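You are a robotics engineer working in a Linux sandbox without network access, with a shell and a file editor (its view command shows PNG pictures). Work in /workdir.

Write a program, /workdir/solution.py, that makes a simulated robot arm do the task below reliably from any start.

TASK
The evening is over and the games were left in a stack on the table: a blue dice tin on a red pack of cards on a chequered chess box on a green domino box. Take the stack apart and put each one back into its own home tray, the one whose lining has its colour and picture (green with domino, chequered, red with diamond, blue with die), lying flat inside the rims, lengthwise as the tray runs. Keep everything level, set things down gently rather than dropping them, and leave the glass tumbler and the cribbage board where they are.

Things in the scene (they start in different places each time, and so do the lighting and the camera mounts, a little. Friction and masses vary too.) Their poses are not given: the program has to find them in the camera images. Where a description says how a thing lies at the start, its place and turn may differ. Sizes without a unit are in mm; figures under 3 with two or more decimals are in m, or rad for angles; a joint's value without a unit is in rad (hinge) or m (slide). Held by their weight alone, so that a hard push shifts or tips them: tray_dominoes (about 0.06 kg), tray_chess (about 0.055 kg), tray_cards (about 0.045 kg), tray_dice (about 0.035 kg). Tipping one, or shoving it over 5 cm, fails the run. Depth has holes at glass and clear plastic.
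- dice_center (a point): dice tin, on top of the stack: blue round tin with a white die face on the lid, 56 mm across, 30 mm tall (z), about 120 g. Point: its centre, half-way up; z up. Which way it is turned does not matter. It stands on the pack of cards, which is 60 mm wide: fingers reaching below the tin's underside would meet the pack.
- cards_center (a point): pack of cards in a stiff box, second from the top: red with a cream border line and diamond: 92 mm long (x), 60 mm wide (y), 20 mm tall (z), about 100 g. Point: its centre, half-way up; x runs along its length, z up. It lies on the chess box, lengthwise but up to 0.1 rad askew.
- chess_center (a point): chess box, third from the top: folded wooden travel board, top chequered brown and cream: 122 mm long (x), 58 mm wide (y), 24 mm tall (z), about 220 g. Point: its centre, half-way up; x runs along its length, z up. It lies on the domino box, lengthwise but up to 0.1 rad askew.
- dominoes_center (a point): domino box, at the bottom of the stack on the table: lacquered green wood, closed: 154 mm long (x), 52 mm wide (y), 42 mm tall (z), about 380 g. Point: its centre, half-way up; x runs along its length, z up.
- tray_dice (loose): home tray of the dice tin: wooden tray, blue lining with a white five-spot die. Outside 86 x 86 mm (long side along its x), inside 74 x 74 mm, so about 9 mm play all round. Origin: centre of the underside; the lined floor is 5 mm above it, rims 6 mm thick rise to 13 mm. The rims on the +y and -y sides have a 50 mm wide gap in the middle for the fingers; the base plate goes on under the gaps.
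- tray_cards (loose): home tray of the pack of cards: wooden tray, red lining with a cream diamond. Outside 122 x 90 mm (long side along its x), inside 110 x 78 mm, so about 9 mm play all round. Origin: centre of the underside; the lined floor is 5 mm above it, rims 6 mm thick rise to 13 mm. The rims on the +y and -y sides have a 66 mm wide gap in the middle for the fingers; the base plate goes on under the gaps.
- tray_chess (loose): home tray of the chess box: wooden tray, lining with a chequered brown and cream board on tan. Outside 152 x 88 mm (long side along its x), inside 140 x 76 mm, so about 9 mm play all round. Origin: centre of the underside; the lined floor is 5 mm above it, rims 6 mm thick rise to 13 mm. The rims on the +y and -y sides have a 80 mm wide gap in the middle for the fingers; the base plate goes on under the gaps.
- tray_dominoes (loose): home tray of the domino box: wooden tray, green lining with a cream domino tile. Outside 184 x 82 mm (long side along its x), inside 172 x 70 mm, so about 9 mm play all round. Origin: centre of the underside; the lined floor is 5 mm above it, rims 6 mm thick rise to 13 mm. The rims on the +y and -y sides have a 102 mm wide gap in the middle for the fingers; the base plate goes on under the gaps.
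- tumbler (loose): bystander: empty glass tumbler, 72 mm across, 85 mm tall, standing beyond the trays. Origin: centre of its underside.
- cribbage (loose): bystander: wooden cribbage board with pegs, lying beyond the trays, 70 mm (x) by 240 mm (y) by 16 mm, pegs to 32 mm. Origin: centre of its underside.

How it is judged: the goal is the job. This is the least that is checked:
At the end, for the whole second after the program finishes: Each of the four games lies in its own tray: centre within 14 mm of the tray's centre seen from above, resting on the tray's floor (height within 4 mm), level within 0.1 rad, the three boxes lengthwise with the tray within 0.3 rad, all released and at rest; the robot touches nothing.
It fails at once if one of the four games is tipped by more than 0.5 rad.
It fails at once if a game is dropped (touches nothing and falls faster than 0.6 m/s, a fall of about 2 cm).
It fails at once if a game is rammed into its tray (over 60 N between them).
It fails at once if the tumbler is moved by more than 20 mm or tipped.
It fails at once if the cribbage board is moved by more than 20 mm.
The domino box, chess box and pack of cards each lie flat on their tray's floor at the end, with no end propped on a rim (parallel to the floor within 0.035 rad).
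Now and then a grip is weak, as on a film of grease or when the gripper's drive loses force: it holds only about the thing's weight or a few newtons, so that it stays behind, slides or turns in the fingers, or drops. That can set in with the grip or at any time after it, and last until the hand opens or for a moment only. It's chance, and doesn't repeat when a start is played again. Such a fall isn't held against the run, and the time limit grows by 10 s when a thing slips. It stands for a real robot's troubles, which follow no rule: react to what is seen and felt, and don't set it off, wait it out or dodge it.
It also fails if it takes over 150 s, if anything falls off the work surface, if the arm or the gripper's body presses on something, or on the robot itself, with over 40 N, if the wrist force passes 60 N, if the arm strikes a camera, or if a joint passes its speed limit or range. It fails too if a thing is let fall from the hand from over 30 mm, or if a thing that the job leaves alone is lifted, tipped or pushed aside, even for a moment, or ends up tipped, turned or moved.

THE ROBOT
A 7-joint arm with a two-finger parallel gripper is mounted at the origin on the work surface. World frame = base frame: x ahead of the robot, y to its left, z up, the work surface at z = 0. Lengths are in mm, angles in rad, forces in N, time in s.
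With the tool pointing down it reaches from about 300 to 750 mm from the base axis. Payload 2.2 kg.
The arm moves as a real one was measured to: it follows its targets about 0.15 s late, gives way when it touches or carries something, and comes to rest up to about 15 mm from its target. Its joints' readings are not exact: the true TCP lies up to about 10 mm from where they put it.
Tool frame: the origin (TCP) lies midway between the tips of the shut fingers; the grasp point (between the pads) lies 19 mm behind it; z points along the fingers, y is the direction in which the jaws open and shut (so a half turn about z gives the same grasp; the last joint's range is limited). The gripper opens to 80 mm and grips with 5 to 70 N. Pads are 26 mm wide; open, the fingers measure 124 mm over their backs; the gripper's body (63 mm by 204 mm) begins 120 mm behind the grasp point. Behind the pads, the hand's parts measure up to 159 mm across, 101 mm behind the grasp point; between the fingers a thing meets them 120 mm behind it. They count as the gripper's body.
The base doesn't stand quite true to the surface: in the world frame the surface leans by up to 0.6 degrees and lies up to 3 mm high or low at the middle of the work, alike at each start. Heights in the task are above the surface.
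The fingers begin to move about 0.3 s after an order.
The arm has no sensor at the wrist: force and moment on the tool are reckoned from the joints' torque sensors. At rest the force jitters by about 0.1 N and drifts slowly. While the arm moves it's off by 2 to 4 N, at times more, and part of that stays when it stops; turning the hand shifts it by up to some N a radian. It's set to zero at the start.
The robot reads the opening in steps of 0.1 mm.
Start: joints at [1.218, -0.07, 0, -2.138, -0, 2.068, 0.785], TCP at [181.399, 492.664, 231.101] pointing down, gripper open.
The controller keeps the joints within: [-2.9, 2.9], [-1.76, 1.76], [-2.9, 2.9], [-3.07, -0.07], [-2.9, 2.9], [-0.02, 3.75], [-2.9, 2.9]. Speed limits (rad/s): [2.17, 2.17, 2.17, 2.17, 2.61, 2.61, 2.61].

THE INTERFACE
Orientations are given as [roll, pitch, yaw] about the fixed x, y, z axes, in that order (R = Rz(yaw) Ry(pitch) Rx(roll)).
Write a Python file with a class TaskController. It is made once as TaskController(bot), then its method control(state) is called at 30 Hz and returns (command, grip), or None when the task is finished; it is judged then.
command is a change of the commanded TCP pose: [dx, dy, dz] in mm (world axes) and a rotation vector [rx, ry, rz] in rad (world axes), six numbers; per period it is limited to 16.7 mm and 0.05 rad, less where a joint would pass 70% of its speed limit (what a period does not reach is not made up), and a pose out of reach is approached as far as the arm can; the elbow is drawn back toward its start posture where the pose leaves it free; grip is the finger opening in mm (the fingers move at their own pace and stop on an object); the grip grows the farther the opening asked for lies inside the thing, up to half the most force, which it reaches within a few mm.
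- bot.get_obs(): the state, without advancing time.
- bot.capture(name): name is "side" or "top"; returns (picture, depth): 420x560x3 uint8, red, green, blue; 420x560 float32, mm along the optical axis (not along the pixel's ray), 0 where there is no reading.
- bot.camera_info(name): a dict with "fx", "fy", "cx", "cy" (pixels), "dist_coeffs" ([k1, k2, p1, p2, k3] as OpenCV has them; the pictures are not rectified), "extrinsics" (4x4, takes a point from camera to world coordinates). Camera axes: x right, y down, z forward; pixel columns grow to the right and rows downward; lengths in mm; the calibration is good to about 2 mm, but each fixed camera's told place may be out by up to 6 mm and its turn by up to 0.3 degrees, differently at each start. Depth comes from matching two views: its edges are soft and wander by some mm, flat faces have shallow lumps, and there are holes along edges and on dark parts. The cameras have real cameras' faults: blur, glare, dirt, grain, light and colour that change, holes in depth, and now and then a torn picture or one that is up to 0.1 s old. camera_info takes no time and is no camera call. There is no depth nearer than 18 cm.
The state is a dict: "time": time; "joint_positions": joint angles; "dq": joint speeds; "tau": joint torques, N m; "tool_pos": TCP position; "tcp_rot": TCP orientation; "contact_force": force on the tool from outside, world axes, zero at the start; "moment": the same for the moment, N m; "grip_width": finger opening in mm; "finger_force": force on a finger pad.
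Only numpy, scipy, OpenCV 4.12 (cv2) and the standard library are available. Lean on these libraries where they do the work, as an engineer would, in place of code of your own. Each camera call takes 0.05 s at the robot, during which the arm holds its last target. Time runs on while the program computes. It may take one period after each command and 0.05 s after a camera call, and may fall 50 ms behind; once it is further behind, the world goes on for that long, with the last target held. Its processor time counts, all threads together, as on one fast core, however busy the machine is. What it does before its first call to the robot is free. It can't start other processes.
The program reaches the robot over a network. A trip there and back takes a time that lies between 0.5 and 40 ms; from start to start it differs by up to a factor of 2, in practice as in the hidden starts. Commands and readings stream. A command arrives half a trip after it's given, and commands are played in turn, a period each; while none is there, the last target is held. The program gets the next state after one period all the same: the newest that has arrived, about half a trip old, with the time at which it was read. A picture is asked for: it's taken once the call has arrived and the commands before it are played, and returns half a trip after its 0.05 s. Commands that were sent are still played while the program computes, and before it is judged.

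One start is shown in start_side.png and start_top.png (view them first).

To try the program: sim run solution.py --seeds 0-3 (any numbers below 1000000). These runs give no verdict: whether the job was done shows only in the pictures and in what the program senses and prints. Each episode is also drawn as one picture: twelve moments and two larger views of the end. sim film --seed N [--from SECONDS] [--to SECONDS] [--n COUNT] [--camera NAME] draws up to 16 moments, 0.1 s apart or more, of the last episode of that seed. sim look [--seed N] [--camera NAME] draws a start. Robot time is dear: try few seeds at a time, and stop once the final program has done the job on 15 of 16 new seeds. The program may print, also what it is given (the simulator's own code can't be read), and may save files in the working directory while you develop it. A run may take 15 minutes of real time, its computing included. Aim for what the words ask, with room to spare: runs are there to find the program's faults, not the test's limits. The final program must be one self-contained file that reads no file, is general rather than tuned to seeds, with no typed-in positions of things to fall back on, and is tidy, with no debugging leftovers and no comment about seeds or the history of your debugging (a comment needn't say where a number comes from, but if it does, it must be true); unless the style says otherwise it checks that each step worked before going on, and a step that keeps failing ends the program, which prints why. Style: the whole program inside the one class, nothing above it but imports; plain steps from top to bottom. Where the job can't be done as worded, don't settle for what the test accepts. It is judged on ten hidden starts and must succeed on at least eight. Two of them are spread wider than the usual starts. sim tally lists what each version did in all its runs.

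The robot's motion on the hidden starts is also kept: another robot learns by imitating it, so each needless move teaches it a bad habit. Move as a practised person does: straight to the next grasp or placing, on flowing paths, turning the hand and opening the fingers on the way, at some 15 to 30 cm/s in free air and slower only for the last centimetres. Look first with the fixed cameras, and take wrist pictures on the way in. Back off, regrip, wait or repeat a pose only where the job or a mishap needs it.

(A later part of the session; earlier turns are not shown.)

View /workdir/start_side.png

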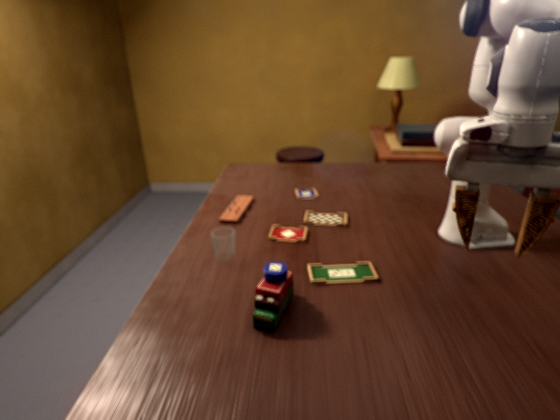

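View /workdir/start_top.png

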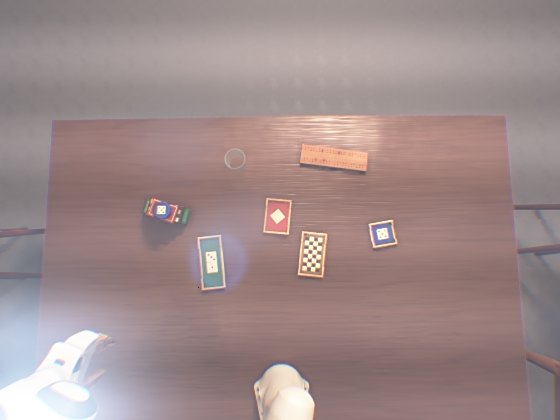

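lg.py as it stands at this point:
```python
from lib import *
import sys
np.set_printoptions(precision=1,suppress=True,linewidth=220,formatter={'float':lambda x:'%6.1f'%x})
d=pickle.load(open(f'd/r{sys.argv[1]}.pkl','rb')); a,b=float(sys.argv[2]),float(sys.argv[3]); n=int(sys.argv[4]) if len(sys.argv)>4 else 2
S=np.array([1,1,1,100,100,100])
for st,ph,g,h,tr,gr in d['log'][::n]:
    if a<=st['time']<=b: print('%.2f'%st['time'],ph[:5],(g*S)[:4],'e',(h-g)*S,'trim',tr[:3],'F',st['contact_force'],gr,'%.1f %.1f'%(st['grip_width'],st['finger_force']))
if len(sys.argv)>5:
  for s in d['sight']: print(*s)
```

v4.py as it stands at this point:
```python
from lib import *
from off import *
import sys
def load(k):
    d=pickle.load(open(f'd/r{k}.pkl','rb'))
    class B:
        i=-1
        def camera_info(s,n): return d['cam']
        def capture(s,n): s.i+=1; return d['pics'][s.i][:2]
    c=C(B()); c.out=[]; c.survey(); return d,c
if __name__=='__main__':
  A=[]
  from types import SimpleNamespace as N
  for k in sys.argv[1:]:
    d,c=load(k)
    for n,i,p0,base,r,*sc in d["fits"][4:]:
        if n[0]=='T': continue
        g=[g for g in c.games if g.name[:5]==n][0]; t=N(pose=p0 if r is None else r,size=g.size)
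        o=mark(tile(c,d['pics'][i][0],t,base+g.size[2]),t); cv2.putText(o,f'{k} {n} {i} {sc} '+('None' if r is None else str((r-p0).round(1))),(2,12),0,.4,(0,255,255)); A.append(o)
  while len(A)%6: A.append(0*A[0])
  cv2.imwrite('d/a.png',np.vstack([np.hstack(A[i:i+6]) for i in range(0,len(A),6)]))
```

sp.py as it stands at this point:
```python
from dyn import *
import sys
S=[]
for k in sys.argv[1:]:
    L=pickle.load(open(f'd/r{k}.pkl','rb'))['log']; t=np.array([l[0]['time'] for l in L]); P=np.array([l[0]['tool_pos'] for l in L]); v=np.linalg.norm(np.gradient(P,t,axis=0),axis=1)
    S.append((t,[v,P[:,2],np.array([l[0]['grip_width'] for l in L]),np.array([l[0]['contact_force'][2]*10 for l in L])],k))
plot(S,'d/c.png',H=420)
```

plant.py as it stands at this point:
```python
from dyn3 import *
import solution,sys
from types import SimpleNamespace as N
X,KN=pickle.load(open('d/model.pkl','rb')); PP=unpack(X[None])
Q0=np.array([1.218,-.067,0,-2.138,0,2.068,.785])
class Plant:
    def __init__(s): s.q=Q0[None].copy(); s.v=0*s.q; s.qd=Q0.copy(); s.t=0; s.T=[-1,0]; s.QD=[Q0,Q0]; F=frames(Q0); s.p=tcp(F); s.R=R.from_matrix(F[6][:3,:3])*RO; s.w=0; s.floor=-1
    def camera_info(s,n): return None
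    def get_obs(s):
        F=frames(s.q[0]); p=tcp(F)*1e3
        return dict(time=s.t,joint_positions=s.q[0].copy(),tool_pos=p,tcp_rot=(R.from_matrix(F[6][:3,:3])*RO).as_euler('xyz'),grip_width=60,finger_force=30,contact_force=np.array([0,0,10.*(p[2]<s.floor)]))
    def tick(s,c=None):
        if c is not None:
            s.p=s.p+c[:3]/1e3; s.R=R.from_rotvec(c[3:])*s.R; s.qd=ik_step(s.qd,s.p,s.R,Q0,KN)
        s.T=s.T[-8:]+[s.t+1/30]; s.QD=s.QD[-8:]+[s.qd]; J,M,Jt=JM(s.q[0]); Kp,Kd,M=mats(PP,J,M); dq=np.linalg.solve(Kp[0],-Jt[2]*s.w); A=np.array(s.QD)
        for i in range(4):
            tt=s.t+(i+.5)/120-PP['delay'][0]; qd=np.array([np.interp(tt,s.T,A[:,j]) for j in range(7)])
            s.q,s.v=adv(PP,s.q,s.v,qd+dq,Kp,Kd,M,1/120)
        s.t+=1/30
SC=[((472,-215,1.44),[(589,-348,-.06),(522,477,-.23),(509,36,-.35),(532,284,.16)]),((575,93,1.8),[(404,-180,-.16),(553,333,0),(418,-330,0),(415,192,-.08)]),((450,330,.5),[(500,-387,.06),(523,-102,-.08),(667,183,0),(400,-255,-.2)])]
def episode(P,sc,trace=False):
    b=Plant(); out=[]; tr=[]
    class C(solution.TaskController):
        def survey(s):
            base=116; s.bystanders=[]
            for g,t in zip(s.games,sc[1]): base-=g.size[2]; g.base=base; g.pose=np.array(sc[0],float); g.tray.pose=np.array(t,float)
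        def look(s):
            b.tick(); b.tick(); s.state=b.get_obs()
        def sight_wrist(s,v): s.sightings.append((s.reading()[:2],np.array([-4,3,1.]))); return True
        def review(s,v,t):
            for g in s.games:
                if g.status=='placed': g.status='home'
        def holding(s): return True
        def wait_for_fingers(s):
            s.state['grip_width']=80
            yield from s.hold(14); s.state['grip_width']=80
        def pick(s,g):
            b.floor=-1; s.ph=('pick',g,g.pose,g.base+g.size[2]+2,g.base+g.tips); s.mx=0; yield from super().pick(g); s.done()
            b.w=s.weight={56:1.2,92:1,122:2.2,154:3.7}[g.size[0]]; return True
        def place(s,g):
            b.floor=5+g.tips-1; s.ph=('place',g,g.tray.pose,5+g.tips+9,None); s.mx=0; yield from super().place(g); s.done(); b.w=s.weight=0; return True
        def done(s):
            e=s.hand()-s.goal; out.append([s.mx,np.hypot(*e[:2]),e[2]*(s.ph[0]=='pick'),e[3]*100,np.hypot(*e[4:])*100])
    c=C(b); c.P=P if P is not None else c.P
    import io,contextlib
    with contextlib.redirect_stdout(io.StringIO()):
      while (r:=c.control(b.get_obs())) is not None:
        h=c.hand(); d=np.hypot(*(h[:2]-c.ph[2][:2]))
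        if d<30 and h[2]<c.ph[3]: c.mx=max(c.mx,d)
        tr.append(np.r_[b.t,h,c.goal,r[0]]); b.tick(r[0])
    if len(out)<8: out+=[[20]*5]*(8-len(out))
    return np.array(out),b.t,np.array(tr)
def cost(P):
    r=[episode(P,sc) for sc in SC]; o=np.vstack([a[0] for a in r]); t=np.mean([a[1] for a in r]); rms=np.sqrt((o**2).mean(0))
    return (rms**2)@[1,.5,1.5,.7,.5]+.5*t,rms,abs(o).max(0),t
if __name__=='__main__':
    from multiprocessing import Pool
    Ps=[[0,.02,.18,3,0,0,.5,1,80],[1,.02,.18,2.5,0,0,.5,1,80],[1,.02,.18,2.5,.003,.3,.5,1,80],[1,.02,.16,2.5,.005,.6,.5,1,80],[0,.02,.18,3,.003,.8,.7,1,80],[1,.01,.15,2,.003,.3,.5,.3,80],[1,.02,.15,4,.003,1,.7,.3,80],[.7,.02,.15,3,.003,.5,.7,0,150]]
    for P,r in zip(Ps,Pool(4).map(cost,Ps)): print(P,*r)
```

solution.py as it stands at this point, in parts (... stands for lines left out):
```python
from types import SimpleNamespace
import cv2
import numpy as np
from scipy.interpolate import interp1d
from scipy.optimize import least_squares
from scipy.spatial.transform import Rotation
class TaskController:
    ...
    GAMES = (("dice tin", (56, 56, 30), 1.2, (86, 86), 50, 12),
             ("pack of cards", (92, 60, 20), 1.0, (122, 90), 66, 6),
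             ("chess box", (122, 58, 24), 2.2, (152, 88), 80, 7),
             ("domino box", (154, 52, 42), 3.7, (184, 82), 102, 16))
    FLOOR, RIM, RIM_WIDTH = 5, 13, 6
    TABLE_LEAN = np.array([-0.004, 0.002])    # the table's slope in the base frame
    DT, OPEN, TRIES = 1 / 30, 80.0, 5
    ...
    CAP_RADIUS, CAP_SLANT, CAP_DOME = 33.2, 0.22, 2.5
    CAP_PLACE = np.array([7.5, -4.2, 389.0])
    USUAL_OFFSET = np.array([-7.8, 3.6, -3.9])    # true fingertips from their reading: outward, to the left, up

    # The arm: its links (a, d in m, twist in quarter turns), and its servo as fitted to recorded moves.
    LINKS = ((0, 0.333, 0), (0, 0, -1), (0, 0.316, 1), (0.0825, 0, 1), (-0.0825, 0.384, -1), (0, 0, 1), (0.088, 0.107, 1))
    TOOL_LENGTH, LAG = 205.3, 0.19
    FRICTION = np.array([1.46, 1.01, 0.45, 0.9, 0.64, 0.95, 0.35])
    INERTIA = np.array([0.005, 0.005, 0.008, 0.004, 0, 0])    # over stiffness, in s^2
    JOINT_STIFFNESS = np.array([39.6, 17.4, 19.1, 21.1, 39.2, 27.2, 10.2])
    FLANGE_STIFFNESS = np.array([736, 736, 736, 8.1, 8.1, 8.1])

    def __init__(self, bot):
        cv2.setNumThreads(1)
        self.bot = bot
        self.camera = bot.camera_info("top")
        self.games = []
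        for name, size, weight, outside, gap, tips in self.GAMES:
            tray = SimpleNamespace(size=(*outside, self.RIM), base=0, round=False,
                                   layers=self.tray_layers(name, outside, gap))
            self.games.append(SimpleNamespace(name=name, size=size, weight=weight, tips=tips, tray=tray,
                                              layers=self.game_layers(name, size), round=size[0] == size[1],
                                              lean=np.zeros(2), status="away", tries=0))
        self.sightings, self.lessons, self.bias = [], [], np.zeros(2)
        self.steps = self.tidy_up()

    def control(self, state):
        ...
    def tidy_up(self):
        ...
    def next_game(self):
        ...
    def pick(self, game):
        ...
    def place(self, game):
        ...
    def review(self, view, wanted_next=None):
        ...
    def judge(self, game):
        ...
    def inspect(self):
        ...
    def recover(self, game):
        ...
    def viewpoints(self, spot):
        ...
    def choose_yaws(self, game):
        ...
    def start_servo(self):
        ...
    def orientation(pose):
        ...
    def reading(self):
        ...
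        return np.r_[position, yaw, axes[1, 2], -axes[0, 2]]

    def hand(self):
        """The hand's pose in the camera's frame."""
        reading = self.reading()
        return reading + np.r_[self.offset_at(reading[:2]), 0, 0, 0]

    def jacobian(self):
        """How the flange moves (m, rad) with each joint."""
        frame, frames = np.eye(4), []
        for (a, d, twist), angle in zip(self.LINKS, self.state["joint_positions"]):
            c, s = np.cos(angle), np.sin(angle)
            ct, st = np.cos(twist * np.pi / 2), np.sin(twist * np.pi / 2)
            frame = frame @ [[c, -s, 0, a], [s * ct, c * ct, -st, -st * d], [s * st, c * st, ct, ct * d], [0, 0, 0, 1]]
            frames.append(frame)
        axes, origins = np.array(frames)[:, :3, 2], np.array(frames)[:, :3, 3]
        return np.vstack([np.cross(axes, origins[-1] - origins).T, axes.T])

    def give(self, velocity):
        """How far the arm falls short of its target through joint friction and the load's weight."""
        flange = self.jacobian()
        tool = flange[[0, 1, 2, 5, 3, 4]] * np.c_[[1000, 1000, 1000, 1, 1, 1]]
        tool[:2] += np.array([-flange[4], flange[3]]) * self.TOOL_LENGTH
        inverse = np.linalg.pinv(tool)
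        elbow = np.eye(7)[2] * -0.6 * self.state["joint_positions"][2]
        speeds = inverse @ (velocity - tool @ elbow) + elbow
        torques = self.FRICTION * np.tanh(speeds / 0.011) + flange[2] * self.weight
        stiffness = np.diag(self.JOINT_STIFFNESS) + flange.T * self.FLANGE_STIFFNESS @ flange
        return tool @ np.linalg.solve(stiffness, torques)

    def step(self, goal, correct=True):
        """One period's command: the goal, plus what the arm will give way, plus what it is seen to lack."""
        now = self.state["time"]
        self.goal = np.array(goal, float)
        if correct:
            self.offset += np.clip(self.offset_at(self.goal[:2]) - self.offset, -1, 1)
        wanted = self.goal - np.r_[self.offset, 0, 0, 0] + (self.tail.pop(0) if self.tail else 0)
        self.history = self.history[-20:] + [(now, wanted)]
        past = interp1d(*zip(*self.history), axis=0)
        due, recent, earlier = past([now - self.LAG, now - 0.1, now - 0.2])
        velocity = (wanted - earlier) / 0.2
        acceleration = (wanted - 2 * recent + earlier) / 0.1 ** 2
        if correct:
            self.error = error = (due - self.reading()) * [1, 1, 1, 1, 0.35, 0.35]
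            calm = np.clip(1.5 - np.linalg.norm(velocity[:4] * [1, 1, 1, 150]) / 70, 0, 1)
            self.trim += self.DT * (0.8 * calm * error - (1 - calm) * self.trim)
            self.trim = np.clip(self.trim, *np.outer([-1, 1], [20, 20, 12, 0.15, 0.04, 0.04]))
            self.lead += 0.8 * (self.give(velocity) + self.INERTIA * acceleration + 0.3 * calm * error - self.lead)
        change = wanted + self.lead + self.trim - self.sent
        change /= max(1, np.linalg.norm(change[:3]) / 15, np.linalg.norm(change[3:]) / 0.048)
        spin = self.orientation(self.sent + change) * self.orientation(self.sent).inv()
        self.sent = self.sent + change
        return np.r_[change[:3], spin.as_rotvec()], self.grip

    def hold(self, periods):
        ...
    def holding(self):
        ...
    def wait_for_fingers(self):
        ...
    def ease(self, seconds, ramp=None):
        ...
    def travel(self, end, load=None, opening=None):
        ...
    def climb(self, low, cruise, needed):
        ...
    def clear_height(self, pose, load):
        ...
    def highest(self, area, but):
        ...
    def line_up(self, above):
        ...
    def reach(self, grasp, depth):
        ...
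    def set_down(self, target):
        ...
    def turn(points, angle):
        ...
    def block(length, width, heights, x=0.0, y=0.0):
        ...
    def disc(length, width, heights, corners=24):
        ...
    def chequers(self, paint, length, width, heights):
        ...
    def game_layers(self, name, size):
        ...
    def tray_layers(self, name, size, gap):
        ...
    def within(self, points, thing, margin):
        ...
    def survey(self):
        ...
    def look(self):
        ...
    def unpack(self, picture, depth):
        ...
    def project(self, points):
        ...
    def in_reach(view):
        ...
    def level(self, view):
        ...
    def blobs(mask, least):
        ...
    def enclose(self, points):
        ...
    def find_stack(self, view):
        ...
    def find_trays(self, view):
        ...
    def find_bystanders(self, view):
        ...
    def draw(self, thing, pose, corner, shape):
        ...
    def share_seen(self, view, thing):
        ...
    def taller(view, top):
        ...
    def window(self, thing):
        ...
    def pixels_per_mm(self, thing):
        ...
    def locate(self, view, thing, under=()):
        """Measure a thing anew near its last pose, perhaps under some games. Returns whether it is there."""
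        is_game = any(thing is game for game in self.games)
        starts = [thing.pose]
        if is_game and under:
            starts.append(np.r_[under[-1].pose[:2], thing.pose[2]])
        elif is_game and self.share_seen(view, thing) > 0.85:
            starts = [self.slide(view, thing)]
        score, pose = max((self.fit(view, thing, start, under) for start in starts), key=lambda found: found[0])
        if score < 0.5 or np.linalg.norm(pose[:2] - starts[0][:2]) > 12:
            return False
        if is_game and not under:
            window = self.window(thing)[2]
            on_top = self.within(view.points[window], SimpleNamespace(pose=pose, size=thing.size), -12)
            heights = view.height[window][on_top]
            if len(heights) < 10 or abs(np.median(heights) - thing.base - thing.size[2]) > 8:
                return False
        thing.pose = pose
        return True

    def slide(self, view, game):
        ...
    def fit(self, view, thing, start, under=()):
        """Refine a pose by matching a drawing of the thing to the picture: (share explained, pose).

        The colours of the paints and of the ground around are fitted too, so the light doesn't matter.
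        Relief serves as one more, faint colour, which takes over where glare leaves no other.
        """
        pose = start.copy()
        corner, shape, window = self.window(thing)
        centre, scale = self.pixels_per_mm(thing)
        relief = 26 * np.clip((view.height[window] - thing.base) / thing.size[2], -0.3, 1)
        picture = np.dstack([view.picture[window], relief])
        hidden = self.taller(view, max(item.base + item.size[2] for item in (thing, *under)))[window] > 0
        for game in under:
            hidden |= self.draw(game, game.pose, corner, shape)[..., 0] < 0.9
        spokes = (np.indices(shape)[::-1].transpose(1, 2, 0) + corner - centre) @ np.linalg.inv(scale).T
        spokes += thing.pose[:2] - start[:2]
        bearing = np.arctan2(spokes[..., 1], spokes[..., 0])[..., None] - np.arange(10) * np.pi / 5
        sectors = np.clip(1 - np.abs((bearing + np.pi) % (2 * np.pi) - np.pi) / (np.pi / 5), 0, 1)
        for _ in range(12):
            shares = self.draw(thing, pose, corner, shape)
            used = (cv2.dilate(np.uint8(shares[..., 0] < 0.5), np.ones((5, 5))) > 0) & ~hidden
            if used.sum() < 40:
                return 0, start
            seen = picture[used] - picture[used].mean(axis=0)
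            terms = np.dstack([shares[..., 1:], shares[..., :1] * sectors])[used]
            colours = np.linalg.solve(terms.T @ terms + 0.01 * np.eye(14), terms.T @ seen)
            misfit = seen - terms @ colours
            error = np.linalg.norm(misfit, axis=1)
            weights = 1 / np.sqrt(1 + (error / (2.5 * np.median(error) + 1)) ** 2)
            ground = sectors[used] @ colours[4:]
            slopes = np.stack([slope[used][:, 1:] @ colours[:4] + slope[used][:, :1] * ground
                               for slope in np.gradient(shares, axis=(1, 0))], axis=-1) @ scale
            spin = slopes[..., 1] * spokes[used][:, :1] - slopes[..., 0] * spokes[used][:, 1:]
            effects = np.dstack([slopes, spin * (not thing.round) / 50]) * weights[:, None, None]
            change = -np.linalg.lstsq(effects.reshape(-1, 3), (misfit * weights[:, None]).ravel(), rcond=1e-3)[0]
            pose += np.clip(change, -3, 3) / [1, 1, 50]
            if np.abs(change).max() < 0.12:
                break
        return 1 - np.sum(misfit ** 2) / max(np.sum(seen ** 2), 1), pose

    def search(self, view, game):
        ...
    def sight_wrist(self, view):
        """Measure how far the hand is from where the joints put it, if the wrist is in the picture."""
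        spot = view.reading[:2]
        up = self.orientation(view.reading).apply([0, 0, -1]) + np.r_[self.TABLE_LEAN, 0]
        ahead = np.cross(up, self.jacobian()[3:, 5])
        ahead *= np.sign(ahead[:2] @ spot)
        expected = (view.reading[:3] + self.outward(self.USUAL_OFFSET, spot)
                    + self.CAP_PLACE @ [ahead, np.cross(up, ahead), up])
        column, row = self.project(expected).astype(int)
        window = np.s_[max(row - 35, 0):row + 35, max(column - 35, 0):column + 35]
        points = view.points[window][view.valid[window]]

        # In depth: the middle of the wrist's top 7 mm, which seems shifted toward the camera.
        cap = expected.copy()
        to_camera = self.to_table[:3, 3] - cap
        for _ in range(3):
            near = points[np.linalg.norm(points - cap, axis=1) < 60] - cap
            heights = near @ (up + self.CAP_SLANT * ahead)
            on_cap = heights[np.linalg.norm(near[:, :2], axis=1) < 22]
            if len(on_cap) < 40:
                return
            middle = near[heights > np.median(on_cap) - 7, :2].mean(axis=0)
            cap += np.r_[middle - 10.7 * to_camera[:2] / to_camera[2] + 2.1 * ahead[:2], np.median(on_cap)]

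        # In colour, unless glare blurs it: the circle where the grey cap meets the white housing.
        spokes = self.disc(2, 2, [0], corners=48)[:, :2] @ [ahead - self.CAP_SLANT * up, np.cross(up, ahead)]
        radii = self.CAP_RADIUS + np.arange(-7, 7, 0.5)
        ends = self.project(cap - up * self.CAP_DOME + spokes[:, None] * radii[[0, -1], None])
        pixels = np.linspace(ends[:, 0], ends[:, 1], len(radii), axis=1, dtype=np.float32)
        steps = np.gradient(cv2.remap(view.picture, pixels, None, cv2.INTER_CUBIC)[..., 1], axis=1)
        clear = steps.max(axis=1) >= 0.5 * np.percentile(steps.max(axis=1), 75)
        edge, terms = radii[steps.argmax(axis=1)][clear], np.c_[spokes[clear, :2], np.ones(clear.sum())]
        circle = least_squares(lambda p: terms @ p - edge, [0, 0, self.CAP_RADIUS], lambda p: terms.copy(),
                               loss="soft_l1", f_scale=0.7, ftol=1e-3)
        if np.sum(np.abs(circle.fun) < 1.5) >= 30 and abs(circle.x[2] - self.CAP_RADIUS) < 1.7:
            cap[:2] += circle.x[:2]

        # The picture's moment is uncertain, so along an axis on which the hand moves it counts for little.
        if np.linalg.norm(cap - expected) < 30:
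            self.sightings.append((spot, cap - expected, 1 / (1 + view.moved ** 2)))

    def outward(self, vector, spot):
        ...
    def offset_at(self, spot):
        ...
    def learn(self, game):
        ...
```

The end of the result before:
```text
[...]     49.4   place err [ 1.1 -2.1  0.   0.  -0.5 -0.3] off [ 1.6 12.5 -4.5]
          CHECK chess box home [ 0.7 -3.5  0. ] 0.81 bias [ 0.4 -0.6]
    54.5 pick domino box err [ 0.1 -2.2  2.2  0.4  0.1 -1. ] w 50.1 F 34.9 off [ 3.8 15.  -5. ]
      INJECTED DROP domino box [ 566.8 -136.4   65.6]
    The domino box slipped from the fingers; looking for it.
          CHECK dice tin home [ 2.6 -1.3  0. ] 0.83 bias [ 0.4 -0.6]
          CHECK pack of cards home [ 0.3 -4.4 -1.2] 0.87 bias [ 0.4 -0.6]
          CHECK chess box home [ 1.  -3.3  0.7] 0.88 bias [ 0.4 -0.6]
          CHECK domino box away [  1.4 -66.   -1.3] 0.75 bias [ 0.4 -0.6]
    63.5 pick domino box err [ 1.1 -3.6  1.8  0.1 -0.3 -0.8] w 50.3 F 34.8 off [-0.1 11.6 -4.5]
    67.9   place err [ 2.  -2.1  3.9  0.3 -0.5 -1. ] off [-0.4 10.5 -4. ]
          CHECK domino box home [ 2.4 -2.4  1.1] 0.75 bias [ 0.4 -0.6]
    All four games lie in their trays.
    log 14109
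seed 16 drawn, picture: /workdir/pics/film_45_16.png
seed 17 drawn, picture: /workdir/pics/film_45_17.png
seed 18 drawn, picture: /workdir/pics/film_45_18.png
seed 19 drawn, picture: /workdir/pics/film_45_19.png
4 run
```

```bash
cd /workdir; export OMP_NUM_THREADS=1; python3 lg.py 7815 13 16.4 4 | cut -c1-62,125-;  python3 v4.py 7817 14108 14109; python3 sp.py 7817 14106
```

View /workdir/d/a.png

View /workdir/pics/film_45_18.png

View /workdir/d/c.png

```text
13.08 wait_ [ 441.5  121.9   72.0  -22.3] e [   0.6    0.7   -8    2.2    0.1] 48 59.3 4.9
13.22 trave [ 441.5  122.0   72.1  -22.3] e [   0.6    0.6   -0    2.9   -0.2] 48 57.7 34.9
13.35 trave [ 441.5  122.0   76.5  -22.3] e [   0.6    0.7   -0    2.7   -0.3] 48 57.7 34.9
13.48 trave [ 441.6  123.2   85.8  -22.3] e [  -0.1   -0.4  -13    2.5   -1.7] 48 57.7 34.9
13.62 trave [ 442.4  132.3   92.0  -21.8] e [  -0.5   -9.8  -16    0.9   -0.7] 48 57.7 34.9
13.75 trave [ 444.0  152.0   92.3  -20.7] e [  -0.5  -25.1   -5    0.5   -0.6] 48 57.7 34.9
13.88 trave [ 446.3  181.2   90.6  -19.0] e [  -4.0  -38.9    7   -0.3    0.4] 48 57.7 34.9
14.02 trave [ 449.2  216.5   86.9  -17.1] e [  -7.2  -47.4    1    0.3   -0.9] 48 56.3 35.4
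14.15 trave [ 452.1  253.0   81.2  -15.0] e [  -8.2  -50.7    0    0.7   -0.6] 48 55.8 35.0
14.28 trave [ 455.0  289.5   73.8  -13.0] e [  -8.8  -52.2   11    1.6    0.2] 48 55.8 35.0
14.42 trave [ 458.0  326.1   65.5  -10.9] e [  -9.0  -53.5   15    0.2   -0.6] 48 55.8 35.0
14.55 trave [ 460.9  362.6   57.2   -8.9] e [  -9.6  -53.5   12    0.3   -2.0] 48 55.8 35.0
14.68 trave [ 463.8  397.8   49.9   -6.9] e [ -11.5  -52.7   17    0.9   -1.3] 48 55.8 35.0
14.82 trave [ 466.1  427.1   44.1   -5.3] e [ -11.8  -45.9   11    0.6    0.1] 48 55.8 35.0
14.95 trave [ 467.7  446.8   40.4   -4.2] e [ -10.0  -34.4    5    0.7   -0.7] 48 55.8 35.0
15.08 line_ [ 468.6  457.1   38.5   -3.6] e [  -7.2  -21.3    9   -0.2   -1.7] 48 55.8 35.0
15.22 line_ [ 468.6  457.1   38.5   -3.6] e [  -4.0   -6.9   -2    1.3   -1.5] 48 55.8 35.0
15.35 set_d [ 468.6  457.1   37.0   -3.6] e [  -0.9   -0.9   -3    0.4   -1.3] 48 55.8 35.0
15.48 set_d [ 468.6  457.1   29.5   -3.6] e [   1.4    0.9    8    1.8   -0.5] 48 55.8 35.0
15.69 set_d [ 468.6  457.1   21.5   -3.6] e [   1.8   -3.1    6    2.6    0.2] 48 55.8 35.0
15.82 set_d [ 468.6  457.1   15.8   -3.6] e [   1.8   -3.2    1    1.2   -2.0] 48 55.8 35.0
15.96 set_d [ 468.6  457.1   12.7   -3.6] e [   1.4   -1.0    6    1.5   -0.3] 48 55.8 35.0
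16.09 set_d [ 468.6  457.1    9.8   -3.6] e [   2.0   -0.0    7    0.7    2.2] 48 55.8 35.0
16.23 set_d [ 468.6  457.1    6.9   -3.6] e [   1.9   -0.1    1    0.0    6.4] 48 55.9 35.0
16.36 set_d [ 468.6  457.1   14.0   -3.6] e [   1.9   -0.1    6   -1.2   11.0] 78 55.9 35.0
```

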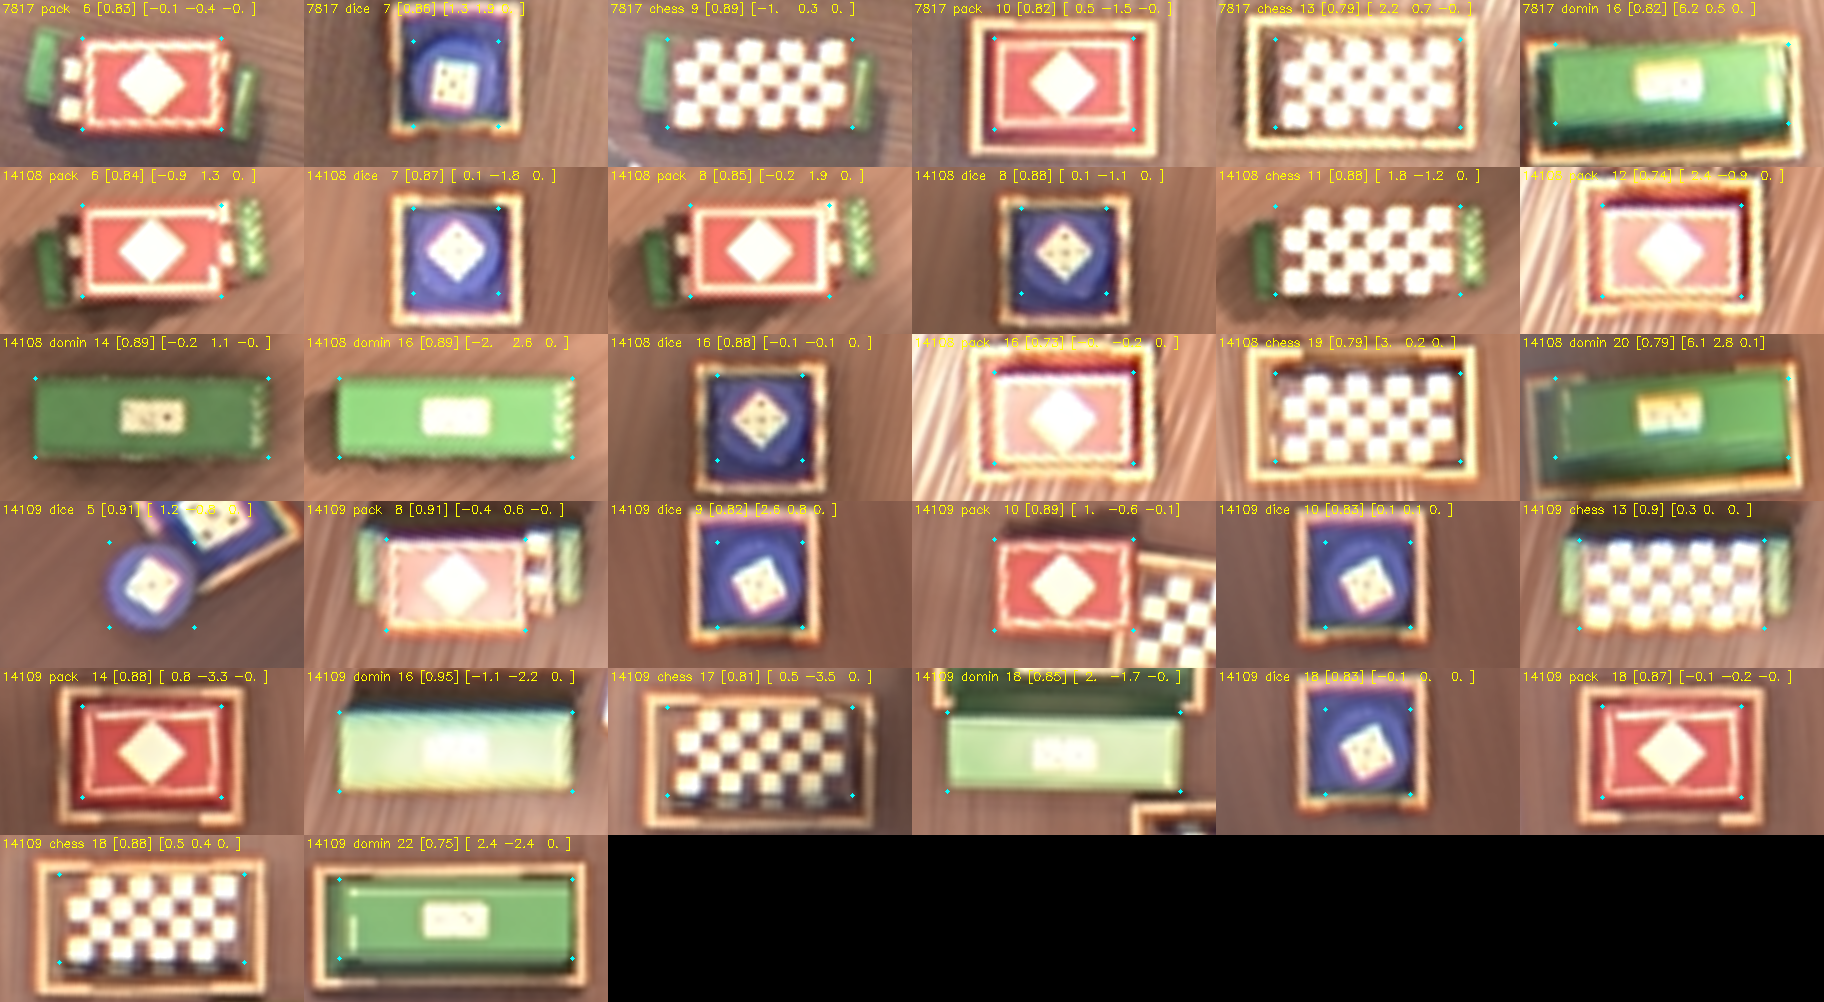

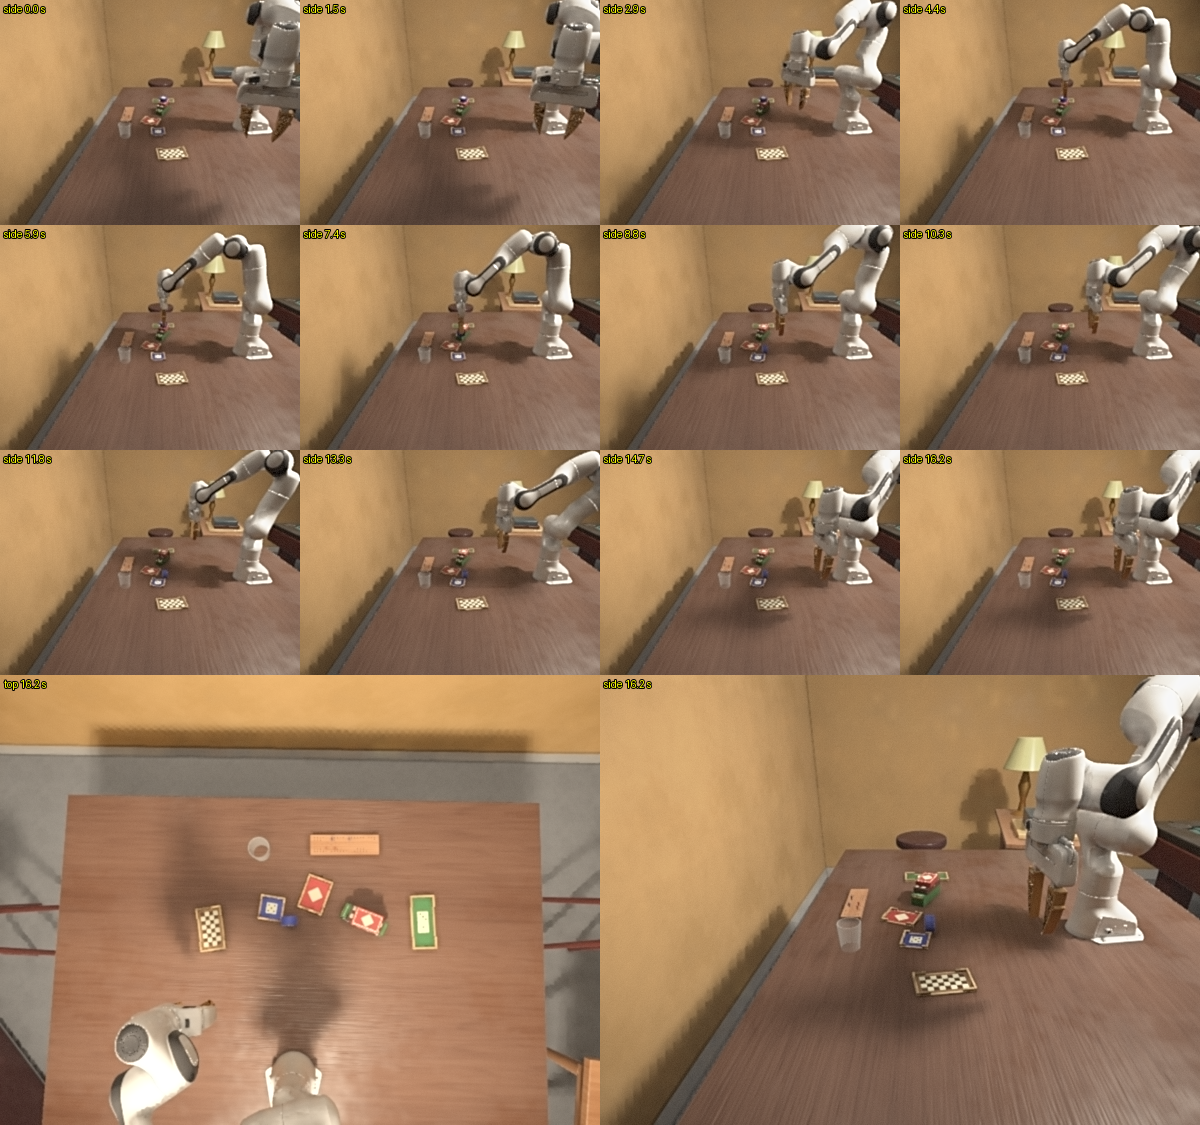

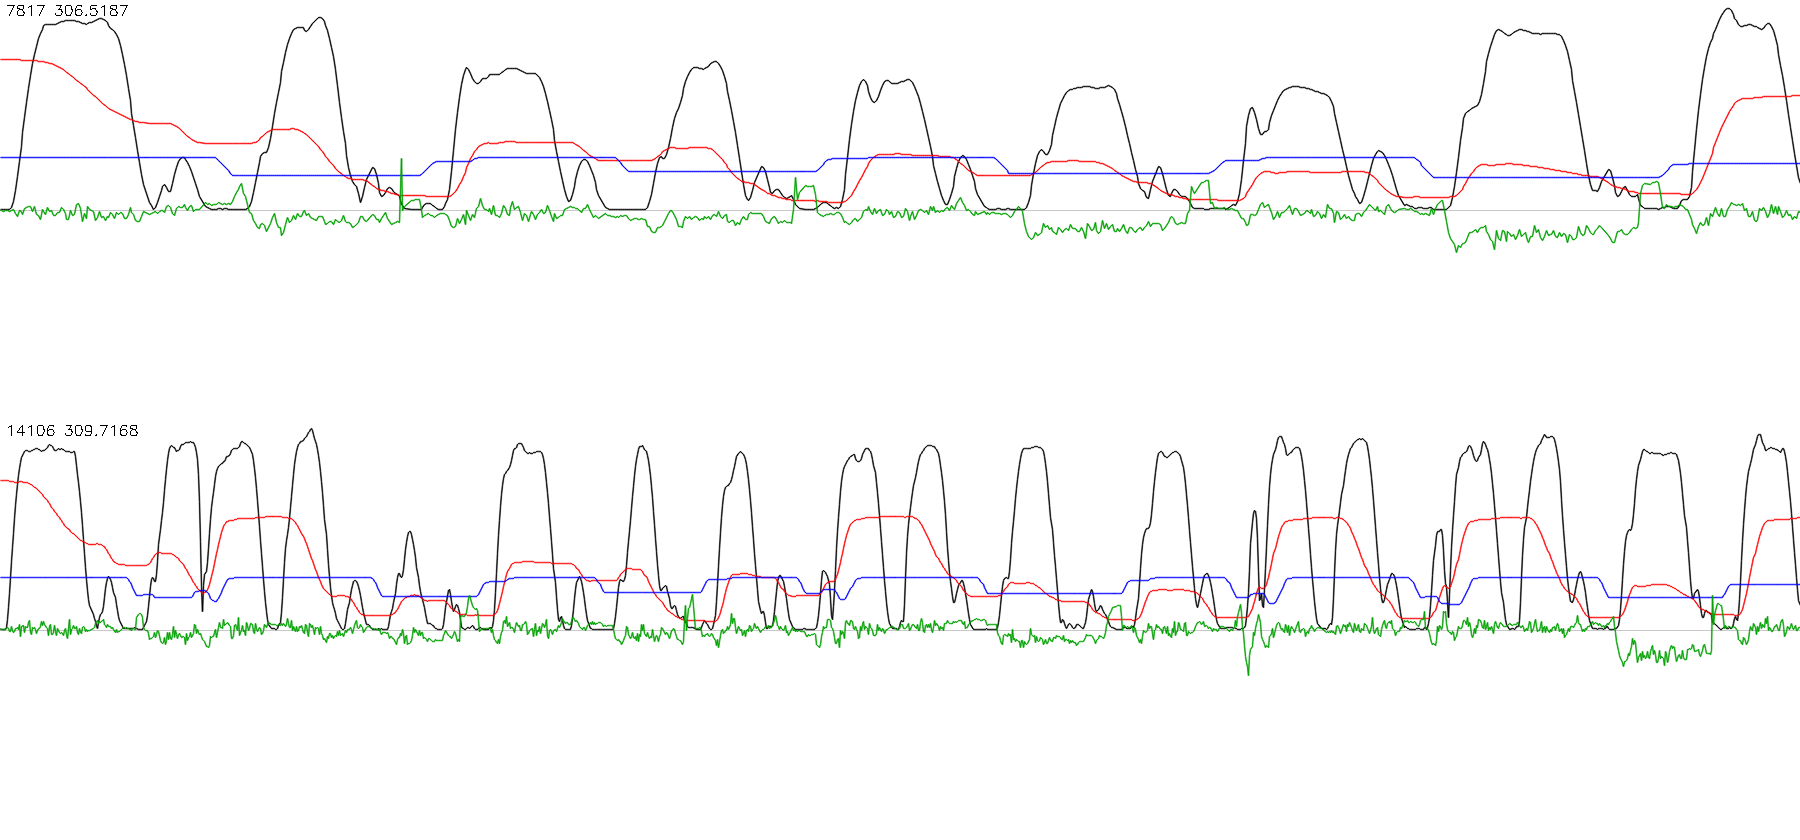

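```bash
cd /workdir; cat > o8.py <<'E'
from v4 import *
import glob
E={}
for k in [27500,27501,27502,27504,30414,30545,31000,31136,7815,7817,7818,7819,14106,14108,14109]:
    d,c=load(k); c.bystanders=[]
    for n,i,p0,base,r,*_ in d['fits'][4:]:
        if n[0]=='T' or base!=5 or r is None: continue
        g=[g for g in c.games if g.name[:5]==n][0]; rec=d['rec'][g.name]
        if 'place' not in rec or np.abs(rec['tray']-p0).max()>1.5 or (k,n) in E: continue
        g.pose=p0.copy(); g.tray.pose=p0.copy(); g.base=5; v=c.unpack(d['pics'][i][0].astype(np.float32),d['pics'][i][1]); ok=c.locate(v,g)
        h=rec['place']; e=c.turn(g.pose[:2]-h[:2],-p0[2]); e[0]-=np.cos(h[3]-p0[2])*c.turn(rec['pose'][:2]-rec['pick'][:2],-rec['pick'][3])[0]
        E[k,n]=np.r_[e,((g.pose[2]-h[3]+1.57)%np.pi-1.57)*100*(not g.round),float(c.out[-1].split('e')[-1])]
for n in ('dice ','pack ','chess','domin'):
    X=np.array([v for (k,m),v in E.items() if m==n]); print(n,len(X),X.mean(0),X.std(0),abs(X).max(0),X[:,3].min())
E
export OMP_NUM_THREADS=1; python3 o8.py; python3 - <<'E'
s=open('solution.py').read()
def rep(a,b):
    global s
    assert a in s,a
    s=s.replace(a,b)
rep('''        for _ in range(12):
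            shares''','''        if hasattr(thing, "tray") and thing.base < self.RIM and self.lies_in(thing):
            rims = self.draw(thing.tray, thing.tray.pose, corner, shape)[..., 1:3]
            sectors = np.dstack([sectors * (1 - rims.sum(axis=2, keepdims=True)), rims])
        for _ in range(12):
            shares''')
rep("0.01 * np.eye(14)","0.01 * np.eye(terms.shape[1])")
rep('''        if hasattr(thing, "tray") and thing.base < self.RIM and self.lies_in(thing):
''','''        if thing.tray is not None and thing.tray.pose is not None:
''')
rep("base=0, round=False,","pose=None, base=0, round=False, tray=None,")
rep('''        is_game = any(thing is game for game in self.games)
''','''        is_game = thing.tray is not None
''')
rep('''    def give(self, velocity):
        """How far the arm falls short of its target through joint friction and the load's weight."""
        flange = self.jacobian()
        tool = flange[[0, 1, 2, 5, 3, 4]] * np.c_[[1000, 1000, 1000, 1, 1, 1]]
        tool[:2] += np.array([-flange[4], flange[3]]) * self.TOOL_LENGTH
        inverse = np.linalg.pinv(tool)
        elbow = np.eye(7)[2] * -0.6 * self.state["joint_positions"][2]
        speeds = inverse @ (velocity - tool @ elbow) + elbow
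''','''    def give(self, flange, tool, velocity):
        """How far the arm falls short of its target through joint friction and the load's weight."""
        elbow = np.eye(7)[2] * -0.6 * self.state["joint_positions"][2]    # the controller draws the elbow back
        speeds = np.linalg.pinv(tool) @ (velocity - tool @ elbow) + elbow
''')
rep('''        return np.vstack([np.cross(axes, origins[-1] - origins).T, axes.T])
''','''        flange = np.vstack([np.cross(axes, origins[-1] - origins).T, axes.T])
        tip = 1000 * flange[:3] + np.cross(axes, axes[-1] * self.TOOL_LENGTH).T
        return flange, np.vstack([tip, flange[[5, 3, 4]]])
''')
rep('''    def jacobian(self):
        """How the flange moves (m, rad) with each joint."""''','''    def jacobians(self):
        """How the flange (m, rad) and the hand's pose move with each joint."""''')
rep("self.jacobian()[3:, 5]","self.jacobians()[0][3:, 5]")
rep("        if correct:\n            self.error","        flange, tool = self.jacobians()\n        if correct:\n            self.error")
rep('''            self.lead += 0.8 * (self.give(velocity) + self.INERTIA * acceleration + 0.3 * calm * error - self.lead)
''','''            lead = self.give(flange, tool, velocity) + self.INERTIA * acceleration + 0.3 * calm * error
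            self.lead += 0.8 * (lead - self.lead)
''')
rep('''np.linalg.norm(change[3:]) / 0.048)
''','''np.linalg.norm(change[3:]) / 0.048,
                      np.max(np.abs(np.linalg.pinv(tool) @ change) / (0.58 * self.SPEED_LIMITS * self.DT)))
''')
rep("    FRICTION =","    SPEED_LIMITS = np.array([2.17, 2.17, 2.17, 2.17, 2.61, 2.61, 2.61])\n    FRICTION =")
open('solution.py','w').write(s)
E
python3 o8.py; sed -i 's/def sight_wrist(s,v): .*/def sight_wrist(s,v): s.sightings.append((s.reading()[:2],np.array([-4,3,1.]),np.ones(3)))/; s/def review(s,v,t):/def review(s,v,t=None):/; s/s.state=b.get_obs()$/s.state=b.get_obs()/; s/yield from s.hold(14); s.state\[.grip_width.\]=80/yield from s.hold(14); s.state["grip_width"]=80 if s.grip>60 else s.grip+10/' plant.py; python3 -c "
from plant import *
print(cost([0]))"
```

```text
dice  15 [-0.02  0.27  0.    0.85] [0.94 0.97 0.   0.03] [2.38 1.68 0.   0.91] 0.789
pack  15 [-0.32 -0.03 -0.32  0.79] [0.9  1.38 0.69 0.07] [2.15 2.13 2.1  0.88] 0.638
chess 15 [-0.48 -0.33 -0.13  0.8 ] [0.59 0.94 0.5  0.06] [1.56 2.42 1.4  0.87] 0.667
domin 15 [ 0.23 -0.13  1.03  0.78] [2.11 1.97 2.03 0.09] [4.03 4.   7.27 0.9 ] 0.555
dice  15 [0.07 0.29 0.   0.9 ] [0.93 1.05 0.   0.02] [2.45 1.76 0.   0.95] 0.845
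pack  15 [-0.34 -0.15 -0.31  0.9 ] [0.93 0.98 0.67 0.04] [2.05 1.41 1.29 0.95] 0.789
chess 15 [-0.55 -0.32 -0.19  0.86] [0.53 0.89 0.51 0.05] [1.55 2.12 1.5  0.92] 0.726
domin 15 [-0.06 -0.16  0.89  0.86] [1.76 1.19 2.2  0.06] [3.25 2.97 7.56 0.93] 0.712
Traceback (most recent call last):
  File "<string>", line 3, in <module>
    print(cost([0]))
          ~~~~^^^^^
  File "/workdir/plant.py", line 54, in cost
    r=[episode(P,sc) for sc in SC]; o=np.vstack([a[0] for a in r]); t=np.mean([a[1] for a in r]); rms=np.sqrt((o**2).mean(0))
       ~~~~~~~^^^^^^
  File "/workdir/plant.py", line 47, in episode
    while (r:=c.control(b.get_obs())) is not None:
              ~~~~~~~~~^^^^^^^^^^^^^
  File "/workdir/solution.py", line 60, in control
    return next(self.steps, None)
  File "/workdir/solution.py", line 78, in tidy_up
    done = (yield from self.pick(game)) and (yield from self.place(game))
            ^^^^^^^^^^^^^^^^^^^^^^^^^^
  File "/workdir/plant.py", line 38, in pick
    b.floor=-1; s.ph=('pick',g,g.pose,g.base+g.size[2]+2,g.base+g.tips); s.mx=0; yield from super().pick(g); s.done()
                                                                                 ^^^^^^^^^^^^^^^^^^^^^^^^^^
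  File "/workdir/solution.py", line 97, in pick
    side = yield from self.reach(grasp, depth)
           ^^^^^^^^^^^^^^^^^^^^^^^^^^^^^^^^^^^
  File "/workdir/solution.py", line 395, in reach
    start, force, moment = self.goal.copy(), self.state["contact_force"][2], self.state["moment"]
                                                                             ~~~~~~~~~~^^^^^^^^^^
KeyError: 'moment'
```

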